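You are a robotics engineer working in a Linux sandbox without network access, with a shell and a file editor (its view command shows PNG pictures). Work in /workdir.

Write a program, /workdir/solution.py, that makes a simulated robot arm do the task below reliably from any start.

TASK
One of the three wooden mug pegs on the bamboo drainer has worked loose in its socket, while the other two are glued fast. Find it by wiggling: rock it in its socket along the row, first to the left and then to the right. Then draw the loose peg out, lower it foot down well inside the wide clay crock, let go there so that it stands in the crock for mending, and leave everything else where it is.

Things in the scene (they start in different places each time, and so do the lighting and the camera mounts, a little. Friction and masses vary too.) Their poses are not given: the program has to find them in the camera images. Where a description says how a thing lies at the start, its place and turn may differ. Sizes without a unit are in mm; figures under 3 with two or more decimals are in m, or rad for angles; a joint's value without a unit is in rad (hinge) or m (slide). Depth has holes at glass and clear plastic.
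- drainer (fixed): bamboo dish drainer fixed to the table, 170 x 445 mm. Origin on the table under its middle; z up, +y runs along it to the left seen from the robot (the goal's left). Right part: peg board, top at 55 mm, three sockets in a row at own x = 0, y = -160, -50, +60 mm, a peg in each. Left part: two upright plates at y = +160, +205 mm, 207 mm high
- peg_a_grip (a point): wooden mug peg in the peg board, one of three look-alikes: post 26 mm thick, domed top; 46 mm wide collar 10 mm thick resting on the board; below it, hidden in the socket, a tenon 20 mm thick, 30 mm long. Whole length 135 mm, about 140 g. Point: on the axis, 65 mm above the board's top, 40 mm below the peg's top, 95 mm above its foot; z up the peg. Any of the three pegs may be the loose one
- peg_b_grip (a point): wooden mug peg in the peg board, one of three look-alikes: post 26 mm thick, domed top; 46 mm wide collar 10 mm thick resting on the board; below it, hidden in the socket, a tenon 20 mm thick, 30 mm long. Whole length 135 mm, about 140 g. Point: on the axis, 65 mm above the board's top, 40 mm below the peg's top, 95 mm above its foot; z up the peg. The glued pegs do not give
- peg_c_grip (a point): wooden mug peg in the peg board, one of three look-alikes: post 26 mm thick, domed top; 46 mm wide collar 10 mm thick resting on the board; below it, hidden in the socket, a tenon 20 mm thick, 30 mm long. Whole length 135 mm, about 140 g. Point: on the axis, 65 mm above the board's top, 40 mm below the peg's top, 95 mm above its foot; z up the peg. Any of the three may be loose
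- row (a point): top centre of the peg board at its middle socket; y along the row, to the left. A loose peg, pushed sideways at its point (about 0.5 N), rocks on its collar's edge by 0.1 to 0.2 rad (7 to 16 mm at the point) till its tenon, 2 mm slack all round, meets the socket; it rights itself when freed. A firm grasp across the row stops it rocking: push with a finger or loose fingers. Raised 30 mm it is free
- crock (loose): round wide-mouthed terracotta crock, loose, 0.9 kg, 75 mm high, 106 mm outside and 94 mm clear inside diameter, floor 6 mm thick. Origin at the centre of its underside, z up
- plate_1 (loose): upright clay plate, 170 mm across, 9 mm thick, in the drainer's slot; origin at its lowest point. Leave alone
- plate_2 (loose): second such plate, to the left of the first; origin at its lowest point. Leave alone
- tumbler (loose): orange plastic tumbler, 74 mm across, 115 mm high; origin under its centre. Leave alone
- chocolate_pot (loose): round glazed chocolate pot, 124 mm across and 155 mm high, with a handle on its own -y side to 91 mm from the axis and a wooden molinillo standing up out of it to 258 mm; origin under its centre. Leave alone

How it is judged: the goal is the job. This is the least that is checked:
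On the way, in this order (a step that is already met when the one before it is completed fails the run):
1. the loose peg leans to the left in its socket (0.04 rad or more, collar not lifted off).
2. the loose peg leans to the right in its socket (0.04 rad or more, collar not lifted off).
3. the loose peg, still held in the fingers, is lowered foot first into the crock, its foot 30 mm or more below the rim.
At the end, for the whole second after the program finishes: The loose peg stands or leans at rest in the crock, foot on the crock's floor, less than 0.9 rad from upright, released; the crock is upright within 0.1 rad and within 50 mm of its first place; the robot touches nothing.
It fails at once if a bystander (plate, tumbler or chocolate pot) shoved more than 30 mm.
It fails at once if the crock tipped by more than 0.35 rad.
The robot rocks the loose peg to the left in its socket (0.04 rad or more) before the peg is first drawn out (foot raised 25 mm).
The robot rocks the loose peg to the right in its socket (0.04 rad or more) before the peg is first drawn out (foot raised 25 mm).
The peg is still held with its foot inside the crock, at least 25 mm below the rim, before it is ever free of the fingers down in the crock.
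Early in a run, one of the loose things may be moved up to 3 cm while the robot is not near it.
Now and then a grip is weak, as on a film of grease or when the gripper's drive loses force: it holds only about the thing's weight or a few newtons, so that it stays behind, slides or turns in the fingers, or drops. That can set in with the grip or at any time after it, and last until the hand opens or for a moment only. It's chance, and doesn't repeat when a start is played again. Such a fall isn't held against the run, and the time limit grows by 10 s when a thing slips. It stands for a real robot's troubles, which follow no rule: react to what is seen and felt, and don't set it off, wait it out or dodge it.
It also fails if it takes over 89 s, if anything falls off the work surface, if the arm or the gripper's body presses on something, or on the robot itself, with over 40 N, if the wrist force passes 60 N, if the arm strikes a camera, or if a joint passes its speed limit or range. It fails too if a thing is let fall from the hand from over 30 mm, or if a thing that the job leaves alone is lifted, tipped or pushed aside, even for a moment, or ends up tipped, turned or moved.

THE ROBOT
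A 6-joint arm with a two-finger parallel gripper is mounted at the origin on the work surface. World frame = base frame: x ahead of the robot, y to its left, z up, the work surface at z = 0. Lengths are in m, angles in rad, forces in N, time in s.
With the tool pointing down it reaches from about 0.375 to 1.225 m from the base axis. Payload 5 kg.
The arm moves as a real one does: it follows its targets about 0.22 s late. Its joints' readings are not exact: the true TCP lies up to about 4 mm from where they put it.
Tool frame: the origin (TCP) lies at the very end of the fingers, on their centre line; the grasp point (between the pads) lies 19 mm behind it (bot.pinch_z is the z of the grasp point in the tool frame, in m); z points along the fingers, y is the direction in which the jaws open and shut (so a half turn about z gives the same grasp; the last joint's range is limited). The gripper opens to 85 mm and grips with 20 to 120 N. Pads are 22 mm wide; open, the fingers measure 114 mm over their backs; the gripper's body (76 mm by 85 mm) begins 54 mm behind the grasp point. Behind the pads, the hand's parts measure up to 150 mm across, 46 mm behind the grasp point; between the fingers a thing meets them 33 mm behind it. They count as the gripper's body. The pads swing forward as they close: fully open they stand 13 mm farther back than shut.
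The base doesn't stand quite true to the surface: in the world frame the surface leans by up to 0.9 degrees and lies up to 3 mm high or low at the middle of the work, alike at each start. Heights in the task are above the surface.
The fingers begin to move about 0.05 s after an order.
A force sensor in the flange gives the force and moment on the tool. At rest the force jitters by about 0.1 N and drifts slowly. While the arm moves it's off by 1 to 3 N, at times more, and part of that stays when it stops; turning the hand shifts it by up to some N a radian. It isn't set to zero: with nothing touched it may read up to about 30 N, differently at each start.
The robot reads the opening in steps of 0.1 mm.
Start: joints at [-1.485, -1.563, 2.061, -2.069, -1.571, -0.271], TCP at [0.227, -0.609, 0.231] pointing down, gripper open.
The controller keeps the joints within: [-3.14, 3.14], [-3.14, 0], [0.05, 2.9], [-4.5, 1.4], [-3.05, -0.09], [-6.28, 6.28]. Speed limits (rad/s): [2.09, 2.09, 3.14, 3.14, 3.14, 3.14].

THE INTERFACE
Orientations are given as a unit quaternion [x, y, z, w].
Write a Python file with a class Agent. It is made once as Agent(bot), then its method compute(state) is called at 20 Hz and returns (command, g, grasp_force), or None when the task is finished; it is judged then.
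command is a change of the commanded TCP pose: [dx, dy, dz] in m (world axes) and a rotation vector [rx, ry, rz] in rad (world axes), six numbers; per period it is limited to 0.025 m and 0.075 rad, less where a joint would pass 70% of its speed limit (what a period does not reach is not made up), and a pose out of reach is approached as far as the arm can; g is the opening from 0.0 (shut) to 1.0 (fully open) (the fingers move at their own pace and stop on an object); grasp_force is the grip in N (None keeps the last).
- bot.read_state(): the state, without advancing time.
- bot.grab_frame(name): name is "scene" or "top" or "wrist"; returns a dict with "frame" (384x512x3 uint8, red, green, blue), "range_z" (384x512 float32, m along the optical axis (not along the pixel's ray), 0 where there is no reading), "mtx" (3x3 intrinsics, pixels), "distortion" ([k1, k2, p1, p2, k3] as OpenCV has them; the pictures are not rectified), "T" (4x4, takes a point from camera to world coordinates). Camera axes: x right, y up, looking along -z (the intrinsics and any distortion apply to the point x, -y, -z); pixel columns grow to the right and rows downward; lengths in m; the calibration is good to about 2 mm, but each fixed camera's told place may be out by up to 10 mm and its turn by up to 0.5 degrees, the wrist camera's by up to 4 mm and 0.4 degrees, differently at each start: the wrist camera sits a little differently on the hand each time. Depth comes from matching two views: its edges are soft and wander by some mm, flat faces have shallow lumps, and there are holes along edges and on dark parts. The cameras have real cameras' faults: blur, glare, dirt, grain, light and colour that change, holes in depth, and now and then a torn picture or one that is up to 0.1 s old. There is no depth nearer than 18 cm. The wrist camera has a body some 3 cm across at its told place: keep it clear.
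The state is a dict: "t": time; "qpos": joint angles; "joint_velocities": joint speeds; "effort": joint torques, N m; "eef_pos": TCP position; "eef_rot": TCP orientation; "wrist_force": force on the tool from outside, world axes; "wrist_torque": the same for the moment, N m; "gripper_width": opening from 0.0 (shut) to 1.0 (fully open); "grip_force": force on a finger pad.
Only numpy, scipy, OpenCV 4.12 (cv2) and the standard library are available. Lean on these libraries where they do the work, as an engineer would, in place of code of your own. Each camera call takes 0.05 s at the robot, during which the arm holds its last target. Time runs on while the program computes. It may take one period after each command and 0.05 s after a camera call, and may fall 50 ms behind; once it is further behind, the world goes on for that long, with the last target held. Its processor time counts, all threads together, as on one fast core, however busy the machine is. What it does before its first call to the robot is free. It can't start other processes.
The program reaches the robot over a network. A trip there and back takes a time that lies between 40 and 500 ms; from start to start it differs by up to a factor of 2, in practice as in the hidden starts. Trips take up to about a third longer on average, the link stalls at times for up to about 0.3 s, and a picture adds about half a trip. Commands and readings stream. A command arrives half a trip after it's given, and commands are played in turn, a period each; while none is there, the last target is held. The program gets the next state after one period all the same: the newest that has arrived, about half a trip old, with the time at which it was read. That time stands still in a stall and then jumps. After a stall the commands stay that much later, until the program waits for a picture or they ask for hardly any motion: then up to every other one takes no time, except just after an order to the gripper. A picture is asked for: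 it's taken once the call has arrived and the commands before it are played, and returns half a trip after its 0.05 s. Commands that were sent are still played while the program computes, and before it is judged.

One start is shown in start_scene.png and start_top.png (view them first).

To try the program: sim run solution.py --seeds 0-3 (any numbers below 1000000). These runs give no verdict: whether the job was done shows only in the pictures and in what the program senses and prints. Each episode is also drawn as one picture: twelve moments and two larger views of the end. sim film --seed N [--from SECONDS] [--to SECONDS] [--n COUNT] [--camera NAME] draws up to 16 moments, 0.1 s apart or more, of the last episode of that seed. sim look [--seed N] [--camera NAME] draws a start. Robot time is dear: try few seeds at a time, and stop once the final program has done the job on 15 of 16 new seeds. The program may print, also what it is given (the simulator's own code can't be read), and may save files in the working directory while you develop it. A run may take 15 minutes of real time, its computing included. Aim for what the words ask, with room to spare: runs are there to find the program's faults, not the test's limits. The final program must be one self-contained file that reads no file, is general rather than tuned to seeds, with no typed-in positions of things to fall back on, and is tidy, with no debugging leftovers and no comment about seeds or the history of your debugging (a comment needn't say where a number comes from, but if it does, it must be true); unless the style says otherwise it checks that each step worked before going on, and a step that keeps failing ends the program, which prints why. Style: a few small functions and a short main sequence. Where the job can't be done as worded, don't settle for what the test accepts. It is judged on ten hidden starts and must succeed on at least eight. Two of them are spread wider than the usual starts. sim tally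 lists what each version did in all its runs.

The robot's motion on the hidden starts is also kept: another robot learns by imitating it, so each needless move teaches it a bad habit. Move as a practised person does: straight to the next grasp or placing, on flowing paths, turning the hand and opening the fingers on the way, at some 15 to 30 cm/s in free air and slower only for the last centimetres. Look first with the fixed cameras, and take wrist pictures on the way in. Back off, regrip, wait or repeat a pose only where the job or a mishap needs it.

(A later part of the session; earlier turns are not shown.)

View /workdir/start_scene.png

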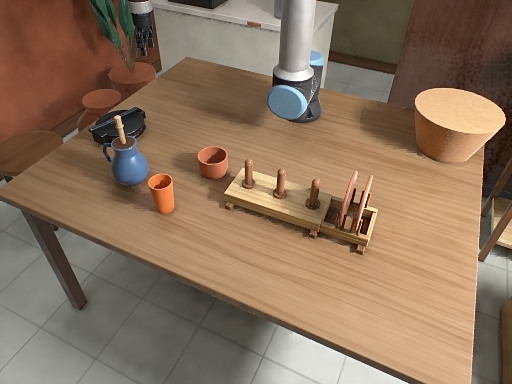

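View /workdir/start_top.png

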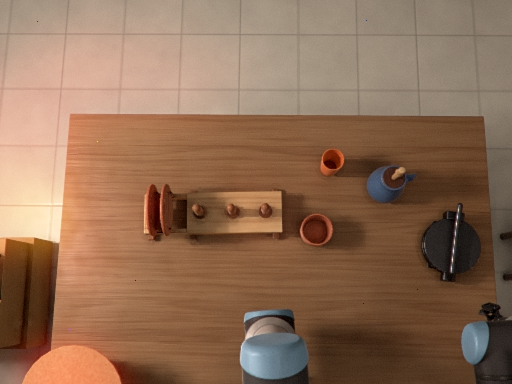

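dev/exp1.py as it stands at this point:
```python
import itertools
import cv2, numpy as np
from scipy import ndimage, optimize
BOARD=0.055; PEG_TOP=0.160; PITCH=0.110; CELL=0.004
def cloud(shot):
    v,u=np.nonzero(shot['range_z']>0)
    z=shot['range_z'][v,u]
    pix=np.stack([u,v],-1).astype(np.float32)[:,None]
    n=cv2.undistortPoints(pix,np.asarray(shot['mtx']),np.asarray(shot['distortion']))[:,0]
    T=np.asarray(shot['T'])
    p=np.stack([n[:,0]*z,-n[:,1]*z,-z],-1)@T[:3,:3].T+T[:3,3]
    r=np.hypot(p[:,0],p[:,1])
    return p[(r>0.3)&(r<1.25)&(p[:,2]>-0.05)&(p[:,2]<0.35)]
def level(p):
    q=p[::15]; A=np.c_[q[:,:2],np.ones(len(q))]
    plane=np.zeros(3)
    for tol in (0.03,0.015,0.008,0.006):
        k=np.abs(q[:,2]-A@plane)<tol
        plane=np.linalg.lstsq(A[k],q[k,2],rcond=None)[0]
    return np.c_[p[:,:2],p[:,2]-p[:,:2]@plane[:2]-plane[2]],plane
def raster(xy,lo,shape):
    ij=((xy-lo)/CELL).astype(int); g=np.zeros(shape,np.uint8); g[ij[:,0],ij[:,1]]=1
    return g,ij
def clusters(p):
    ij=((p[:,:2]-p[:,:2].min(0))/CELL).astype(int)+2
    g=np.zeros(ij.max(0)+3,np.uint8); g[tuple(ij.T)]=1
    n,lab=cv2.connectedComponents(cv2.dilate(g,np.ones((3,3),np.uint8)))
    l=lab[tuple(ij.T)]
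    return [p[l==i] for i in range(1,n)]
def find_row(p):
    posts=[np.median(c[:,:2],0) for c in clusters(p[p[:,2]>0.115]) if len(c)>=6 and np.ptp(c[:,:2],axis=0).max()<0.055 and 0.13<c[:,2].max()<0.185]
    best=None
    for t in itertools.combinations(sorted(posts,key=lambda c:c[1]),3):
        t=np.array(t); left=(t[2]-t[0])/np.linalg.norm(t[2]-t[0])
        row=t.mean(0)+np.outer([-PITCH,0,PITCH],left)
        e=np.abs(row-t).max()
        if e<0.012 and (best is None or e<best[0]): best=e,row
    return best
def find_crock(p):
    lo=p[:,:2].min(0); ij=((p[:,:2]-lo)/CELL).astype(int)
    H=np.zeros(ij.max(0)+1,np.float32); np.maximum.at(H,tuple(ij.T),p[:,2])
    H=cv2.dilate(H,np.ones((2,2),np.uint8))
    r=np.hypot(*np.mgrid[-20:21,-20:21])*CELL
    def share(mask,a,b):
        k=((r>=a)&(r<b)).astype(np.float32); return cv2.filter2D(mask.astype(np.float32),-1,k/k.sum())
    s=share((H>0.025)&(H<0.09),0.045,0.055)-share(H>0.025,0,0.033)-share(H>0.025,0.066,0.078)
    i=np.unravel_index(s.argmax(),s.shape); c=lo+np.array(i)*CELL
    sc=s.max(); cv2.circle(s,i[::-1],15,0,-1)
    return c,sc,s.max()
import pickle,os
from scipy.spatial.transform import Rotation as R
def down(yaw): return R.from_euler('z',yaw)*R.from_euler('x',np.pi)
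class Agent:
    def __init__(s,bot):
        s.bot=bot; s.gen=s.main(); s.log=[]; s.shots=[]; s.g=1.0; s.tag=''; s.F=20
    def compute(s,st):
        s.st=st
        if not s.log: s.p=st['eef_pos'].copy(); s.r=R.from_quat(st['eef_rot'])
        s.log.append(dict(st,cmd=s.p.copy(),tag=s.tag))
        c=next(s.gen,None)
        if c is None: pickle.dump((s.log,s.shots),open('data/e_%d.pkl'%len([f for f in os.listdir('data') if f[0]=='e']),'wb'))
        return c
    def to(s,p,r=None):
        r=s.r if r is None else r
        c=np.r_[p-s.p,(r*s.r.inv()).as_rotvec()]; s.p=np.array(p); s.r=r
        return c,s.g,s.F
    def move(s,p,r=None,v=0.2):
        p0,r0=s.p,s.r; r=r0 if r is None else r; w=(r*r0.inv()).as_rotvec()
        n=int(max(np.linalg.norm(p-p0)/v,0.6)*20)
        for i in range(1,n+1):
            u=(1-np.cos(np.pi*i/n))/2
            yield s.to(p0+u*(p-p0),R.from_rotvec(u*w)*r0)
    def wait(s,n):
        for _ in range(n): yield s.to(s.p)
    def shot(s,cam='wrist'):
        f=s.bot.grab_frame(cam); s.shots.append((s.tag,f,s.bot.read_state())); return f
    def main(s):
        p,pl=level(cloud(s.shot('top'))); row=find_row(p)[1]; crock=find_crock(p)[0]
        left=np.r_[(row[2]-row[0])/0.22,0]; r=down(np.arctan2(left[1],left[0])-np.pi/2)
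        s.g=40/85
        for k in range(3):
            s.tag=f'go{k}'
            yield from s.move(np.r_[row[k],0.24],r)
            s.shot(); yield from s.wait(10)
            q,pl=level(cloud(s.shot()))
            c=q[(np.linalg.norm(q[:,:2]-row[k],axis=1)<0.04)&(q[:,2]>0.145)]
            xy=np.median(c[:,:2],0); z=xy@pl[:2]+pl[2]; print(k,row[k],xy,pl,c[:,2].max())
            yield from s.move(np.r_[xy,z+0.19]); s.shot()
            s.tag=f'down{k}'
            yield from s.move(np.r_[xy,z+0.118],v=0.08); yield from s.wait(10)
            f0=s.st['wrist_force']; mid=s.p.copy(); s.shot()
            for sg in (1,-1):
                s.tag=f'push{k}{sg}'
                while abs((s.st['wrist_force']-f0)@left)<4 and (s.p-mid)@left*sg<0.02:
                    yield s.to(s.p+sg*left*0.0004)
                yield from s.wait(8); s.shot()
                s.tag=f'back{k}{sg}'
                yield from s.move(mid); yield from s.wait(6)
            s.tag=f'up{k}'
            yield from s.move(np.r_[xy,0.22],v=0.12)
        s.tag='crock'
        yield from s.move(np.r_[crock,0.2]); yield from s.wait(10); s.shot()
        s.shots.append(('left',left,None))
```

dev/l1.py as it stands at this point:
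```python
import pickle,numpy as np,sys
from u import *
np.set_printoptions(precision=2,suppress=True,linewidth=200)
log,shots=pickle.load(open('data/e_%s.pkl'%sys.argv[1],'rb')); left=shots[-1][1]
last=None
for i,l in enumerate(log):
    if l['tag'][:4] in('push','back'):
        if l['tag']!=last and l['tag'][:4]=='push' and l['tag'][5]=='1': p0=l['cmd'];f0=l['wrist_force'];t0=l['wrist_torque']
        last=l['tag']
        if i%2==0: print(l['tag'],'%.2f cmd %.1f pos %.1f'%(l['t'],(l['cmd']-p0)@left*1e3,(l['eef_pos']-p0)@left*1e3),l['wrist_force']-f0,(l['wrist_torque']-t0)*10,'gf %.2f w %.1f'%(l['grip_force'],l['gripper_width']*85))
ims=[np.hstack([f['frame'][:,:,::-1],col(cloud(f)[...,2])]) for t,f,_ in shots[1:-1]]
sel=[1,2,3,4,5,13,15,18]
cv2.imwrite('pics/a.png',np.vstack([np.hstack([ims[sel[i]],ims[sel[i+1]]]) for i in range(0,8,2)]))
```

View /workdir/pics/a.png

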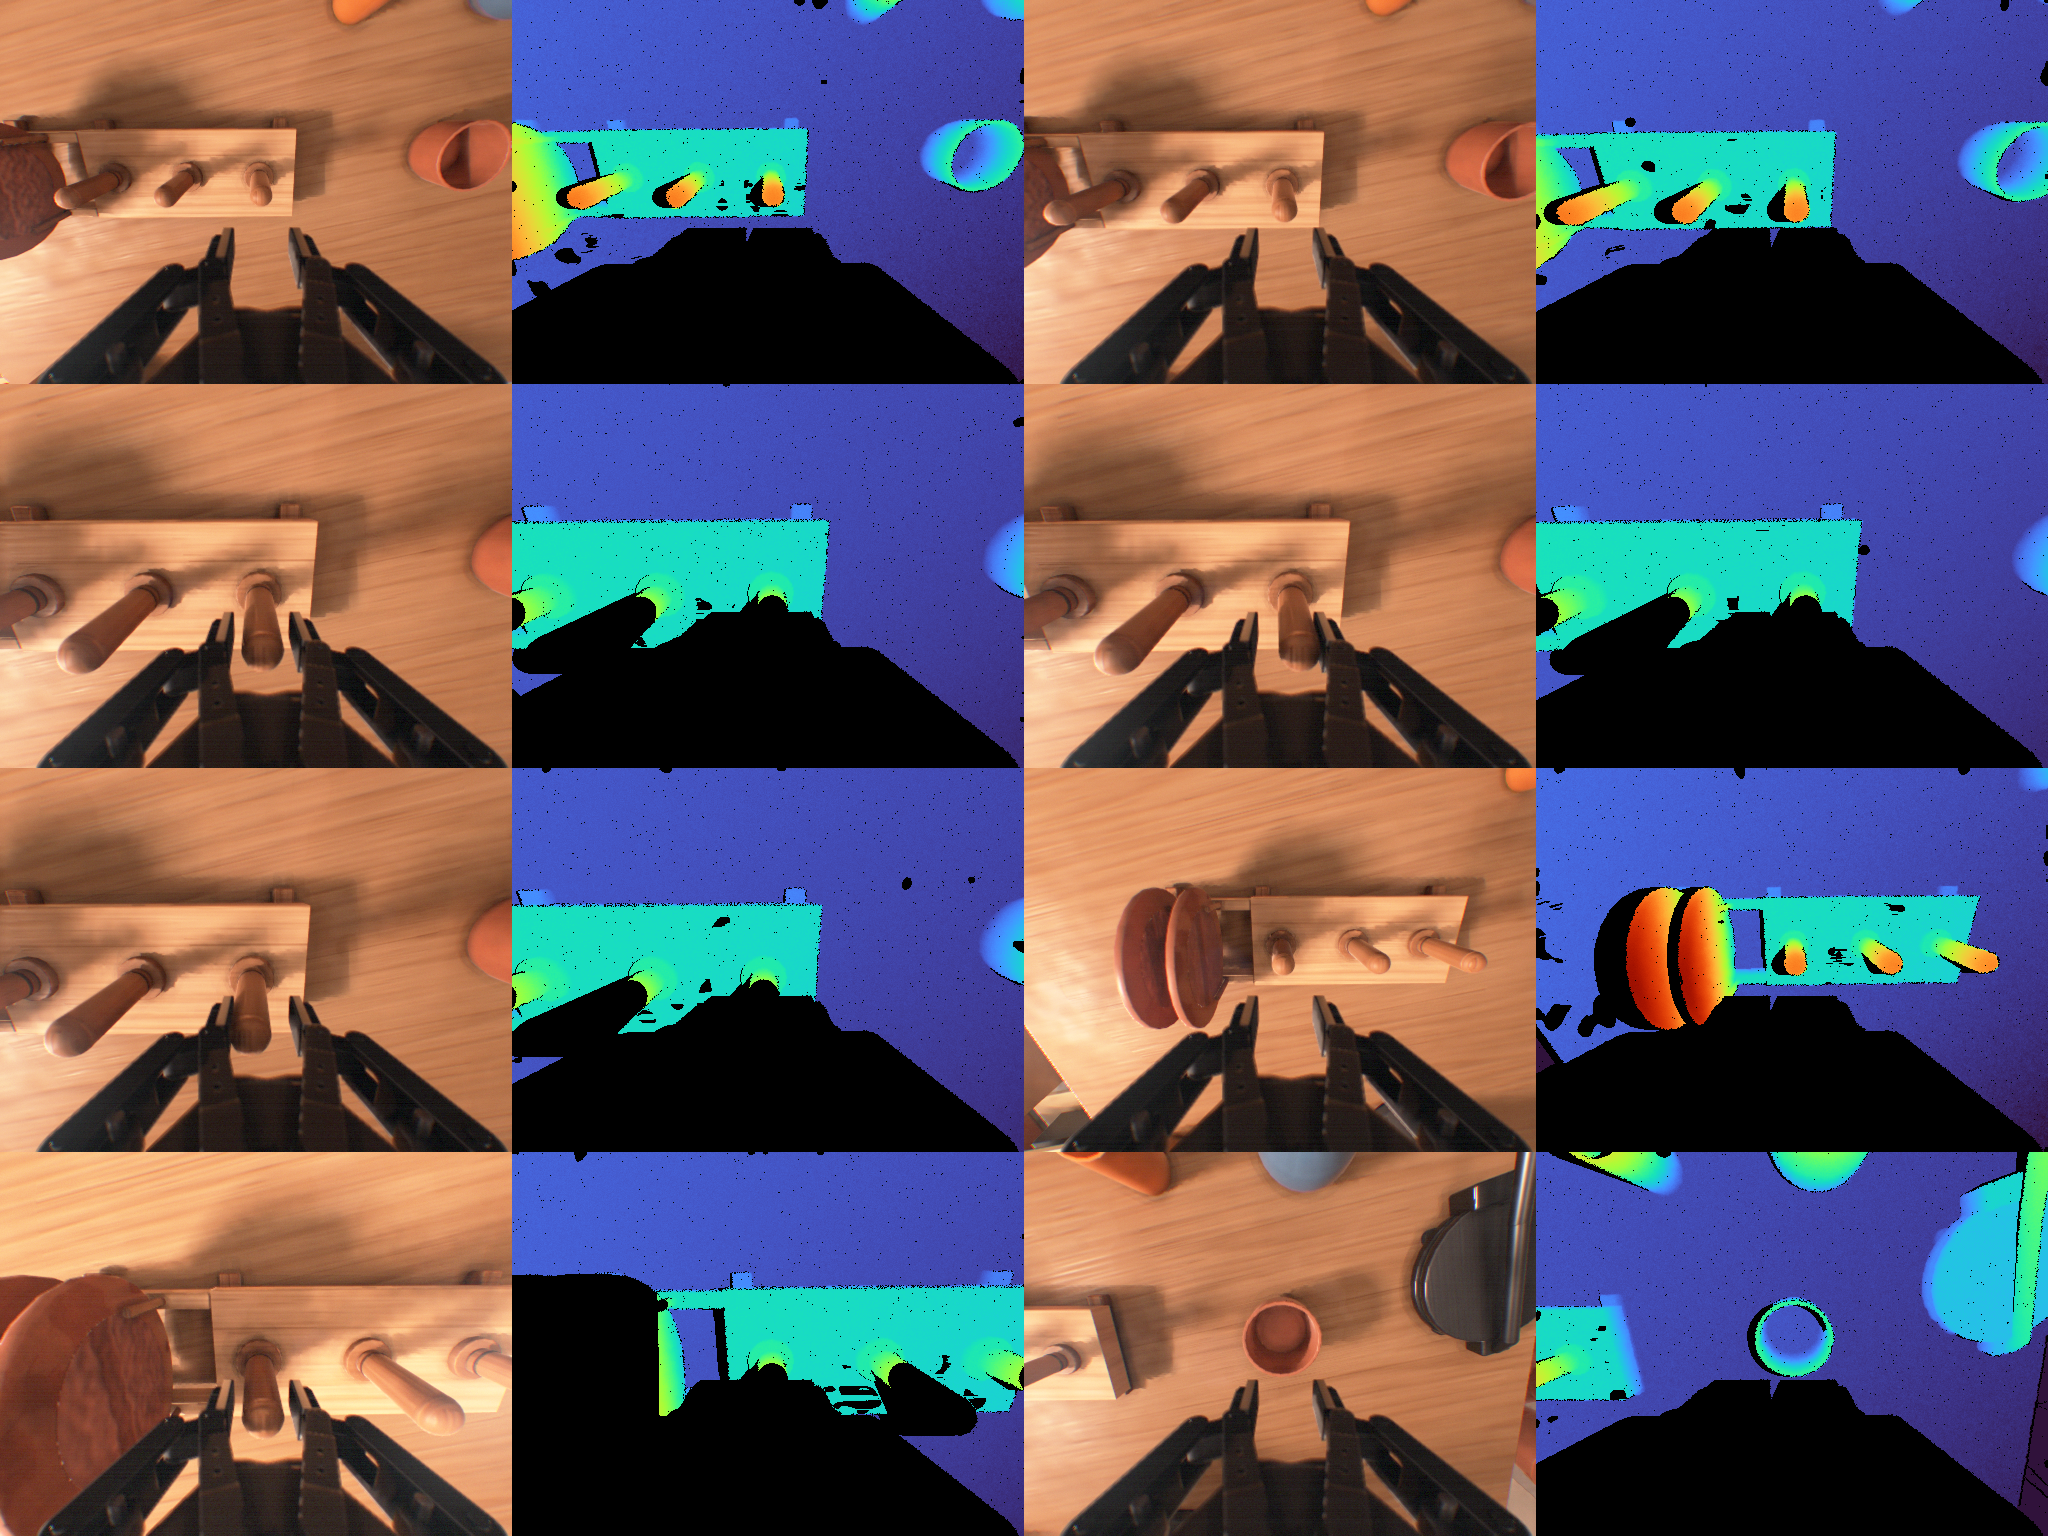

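```bash
cd /workdir; python3 - <<'E'
s=open('dev/exp1.py').read()
i=s.index("    def main(s):")
s=s[:i]+'''    def main(s):
        p,pl=level(cloud(s.shot('top'))); row=find_row(p)[1]; crock=find_crock(p)[0]
        left=np.r_[(row[2]-row[0])/0.22,0]; r=down(np.arctan2(left[1],left[0])-np.pi/2)
        for k,rate in zip(range(3),(1.0,30,1.5)):
            s.tag=f'go{k}'; s.g=62/85
            yield from s.move(np.r_[row[k],0.24],r); yield from s.wait(6)
            q,pl=level(cloud(s.shot()))
            c=q[(np.linalg.norm(q[:,:2]-row[k],axis=1)<0.04)&(q[:,2]>0.145)]
            xy=np.median(c[:,:2],0); z=xy@pl[:2]+pl[2]; print(k,row[k],xy,pl,c[:,2].max())
            mid=np.r_[xy,z+0.118]
            s.tag=f'down{k}'
            yield from s.move(mid+0.011*left,v=0.1); yield from s.wait(8)
            s.tag=f'push{k}1'
            for i in range(35):
                s.g=max(s.g-rate/85,34/85); yield s.to(s.p)
            s.shot()
            if k<2:
                s.tag=f'back{k}';s.g=62/85; yield from s.wait(10)
                s.tag=f'up{k}'
                yield from s.move(np.r_[s.p[:2],0.22],v=0.12)
        s.tag='back_r'
        yield from s.move(mid-0.012*left,v=0.025); yield from s.wait(5); s.shot()
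        yield from s.move(mid,v=0.025); yield from s.wait(5)
        s.tag='backgrip'; s.g=0; s.F=40; yield from s.wait(15); s.shot()
        s.tag='backlift'; yield from s.move(mid+[0,0,0.14],v=0.1); yield from s.wait(10); s.shot()
        s.tag='crock'
        yield from s.move(np.r_[crock,0.2+0.06]); yield from s.wait(8); s.shot()
        yield from s.move(np.r_[crock,0.2]); yield from s.wait(8); s.shot(); s.shot('scene')
        s.tag='backlow'
        yield from s.move(np.r_[crock,0.115]); yield from s.wait(8); f0=s.st['wrist_force'][2]
        while s.st['wrist_force'][2]-f0<2 and s.p[2]>0.085: yield s.to(s.p-[0,0,0.0005])
        yield from s.wait(10); s.shot(); s.g=0.6; yield from s.wait(10)
        s.tag='end';yield from s.move(s.p+[0,0,0.1]); yield from s.wait(8); s.shot()
        s.shots.append(('left',left,None))
'''
open('dev/exp2.py','w').write(s)
s=open('dev/l1.py').read()
s=s.replace("sel=[1,2,3,4,5,13,15,18]","sel=[5,6,7,8,9,10,12,13]").replace("l['wrist_force']-f0,","'z %.1f'%(l['eef_pos'][2]*1e3),l['wrist_force']-f0,")
open('dev/l2.py','w').write(s)
E
sim run dev/exp2.py --seeds 0; python3 dev/l2.py 1
```

View /workdir/pics/a.png

```text
seed 0: stopped at 34.76 s: the force at the wrist passed 60 N (34.76 s, 0.06 s of it while the program computed)
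  peaks (forces smoothed over 0.04 s; joint_speed as a share of its limit): {'wrist_N': 60.13, 'joint_speed': 0.3}
  printed:
    0 [ 0.49586961 -0.01654678] [ 0.49819256 -0.01936461] [ 0.01390636  0.01226225 -0.00778477] 0.16152453663741978
    1 [0.51887772 0.09102007] [0.52146396 0.08899105] [ 0.01464127  0.01376205 -0.00892755] 0.1616250498554694
    2 [0.54188583 0.19858691] [0.54441465 0.19764079] [ 0.01513851  0.0151041  -0.01035468] 0.1619365840872454
seed 0 drawn, picture: /workdir/pics/film_14_0.png
1 run
Traceback (most recent call last):
  File "/workdir/dev/l2.py", line 4, in <module>
    log,shots=pickle.load(open('data/e_%s.pkl'%sys.argv[1],'rb')); left=shots[-1][1]
                          ~~~~^^^^^^^^^^^^^^^^^^^^^^^^^^^^^^^^^^
FileNotFoundError: [Errno 2] No such file or directory: 'data/e_1.pkl'
```

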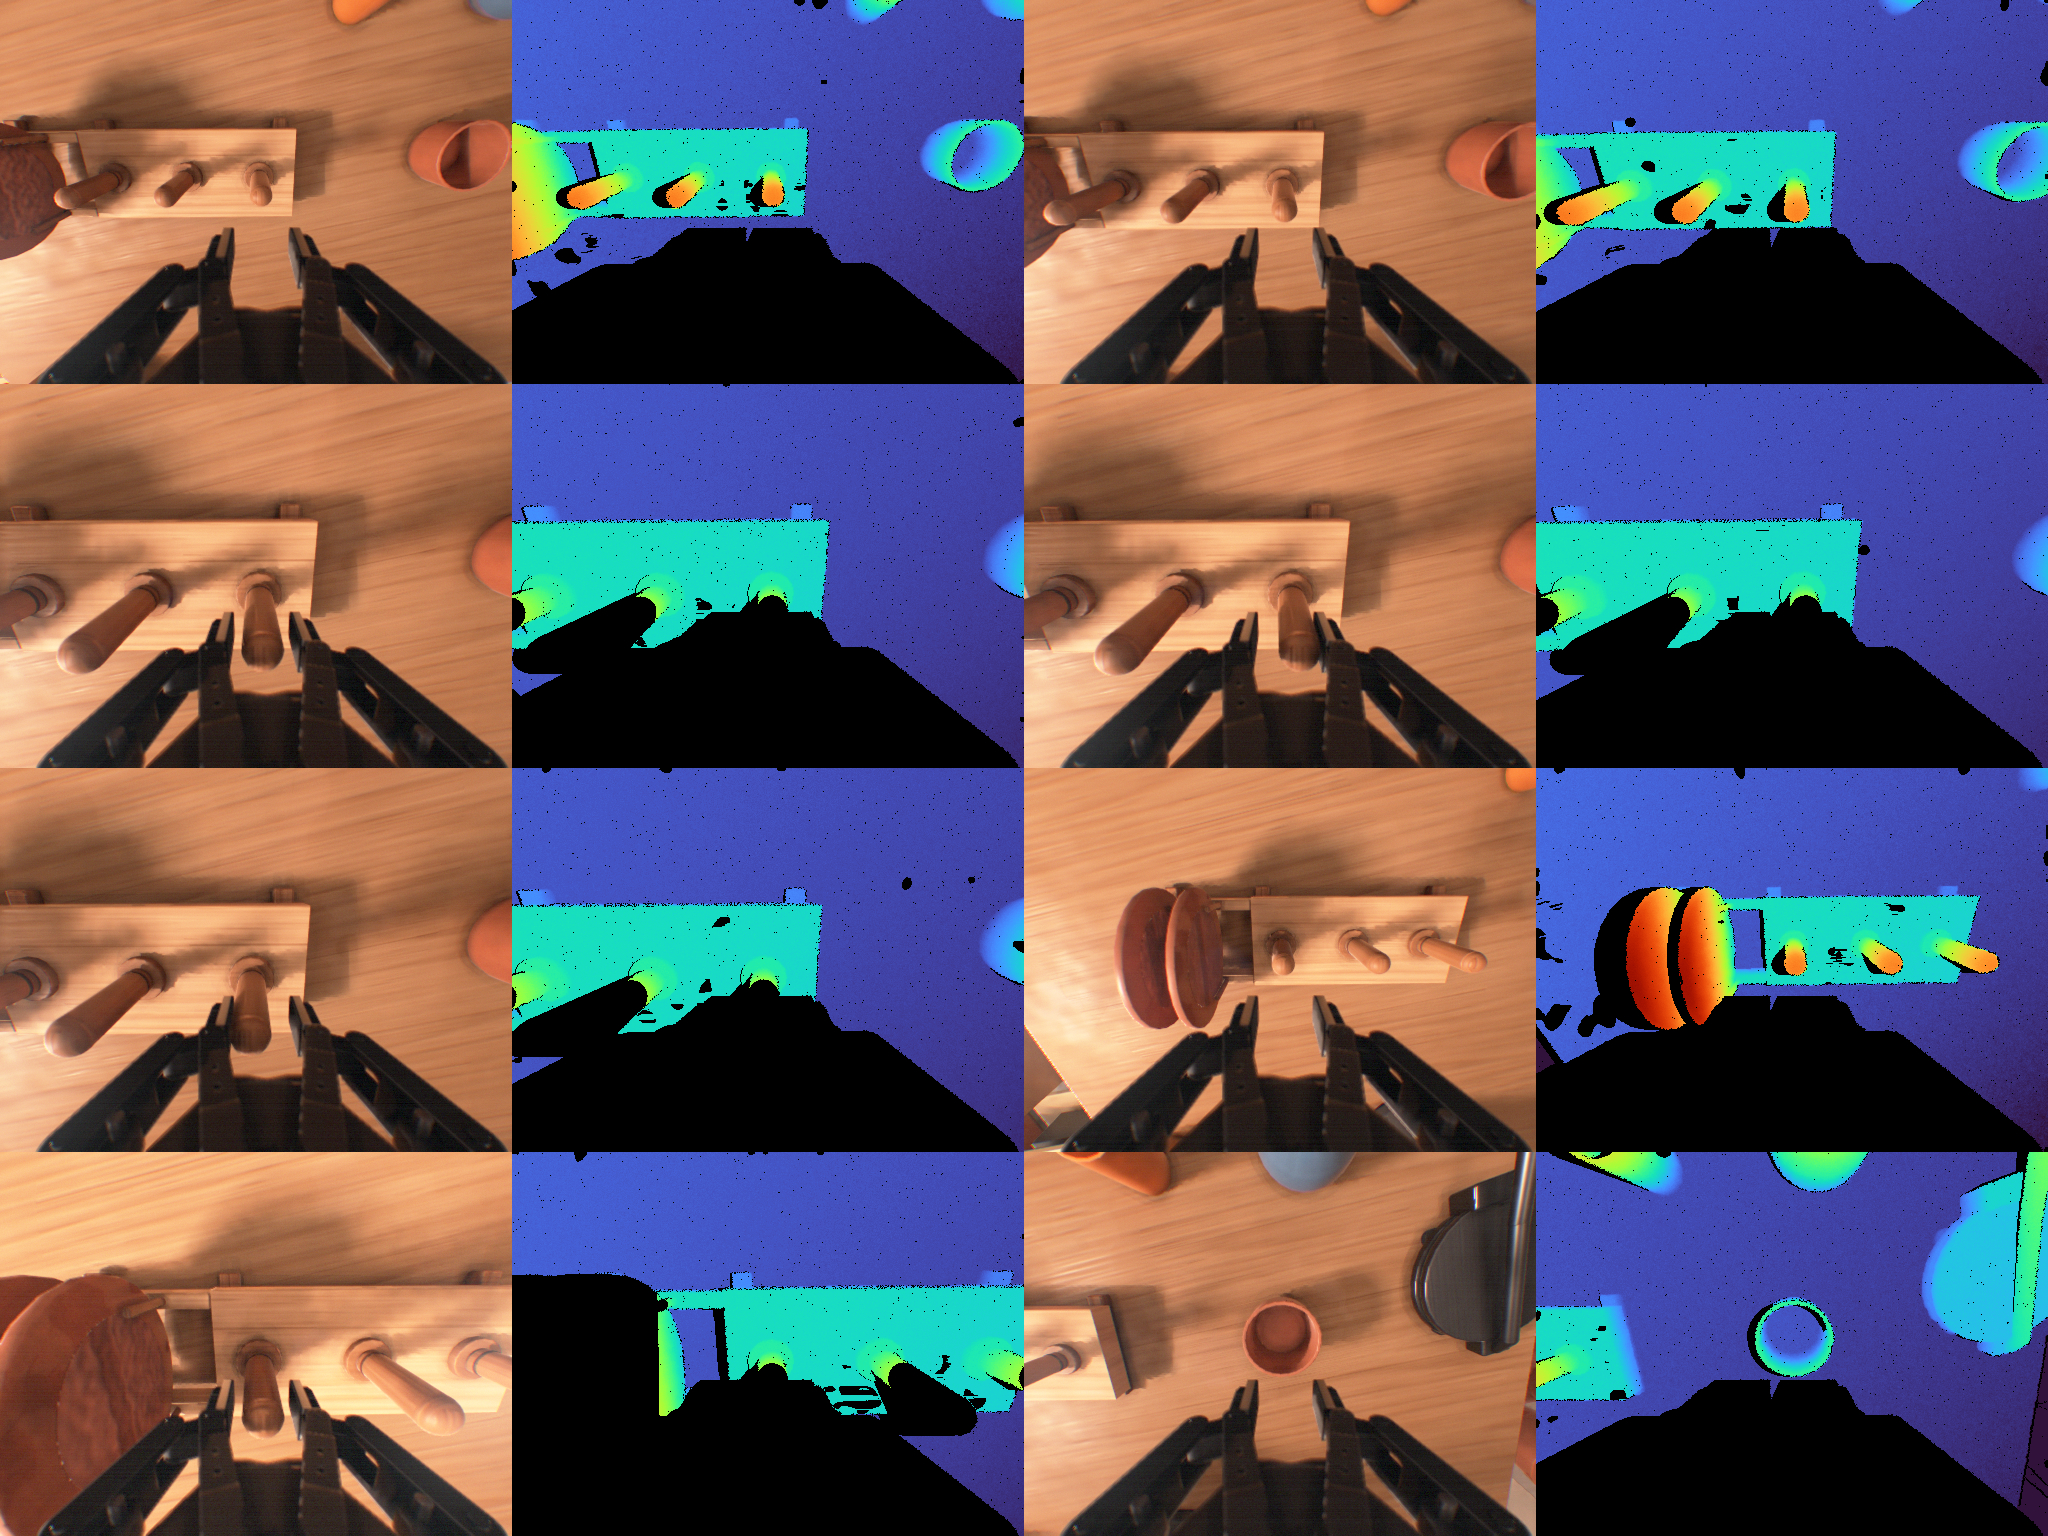

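View /workdir/pics/film_14_0.png

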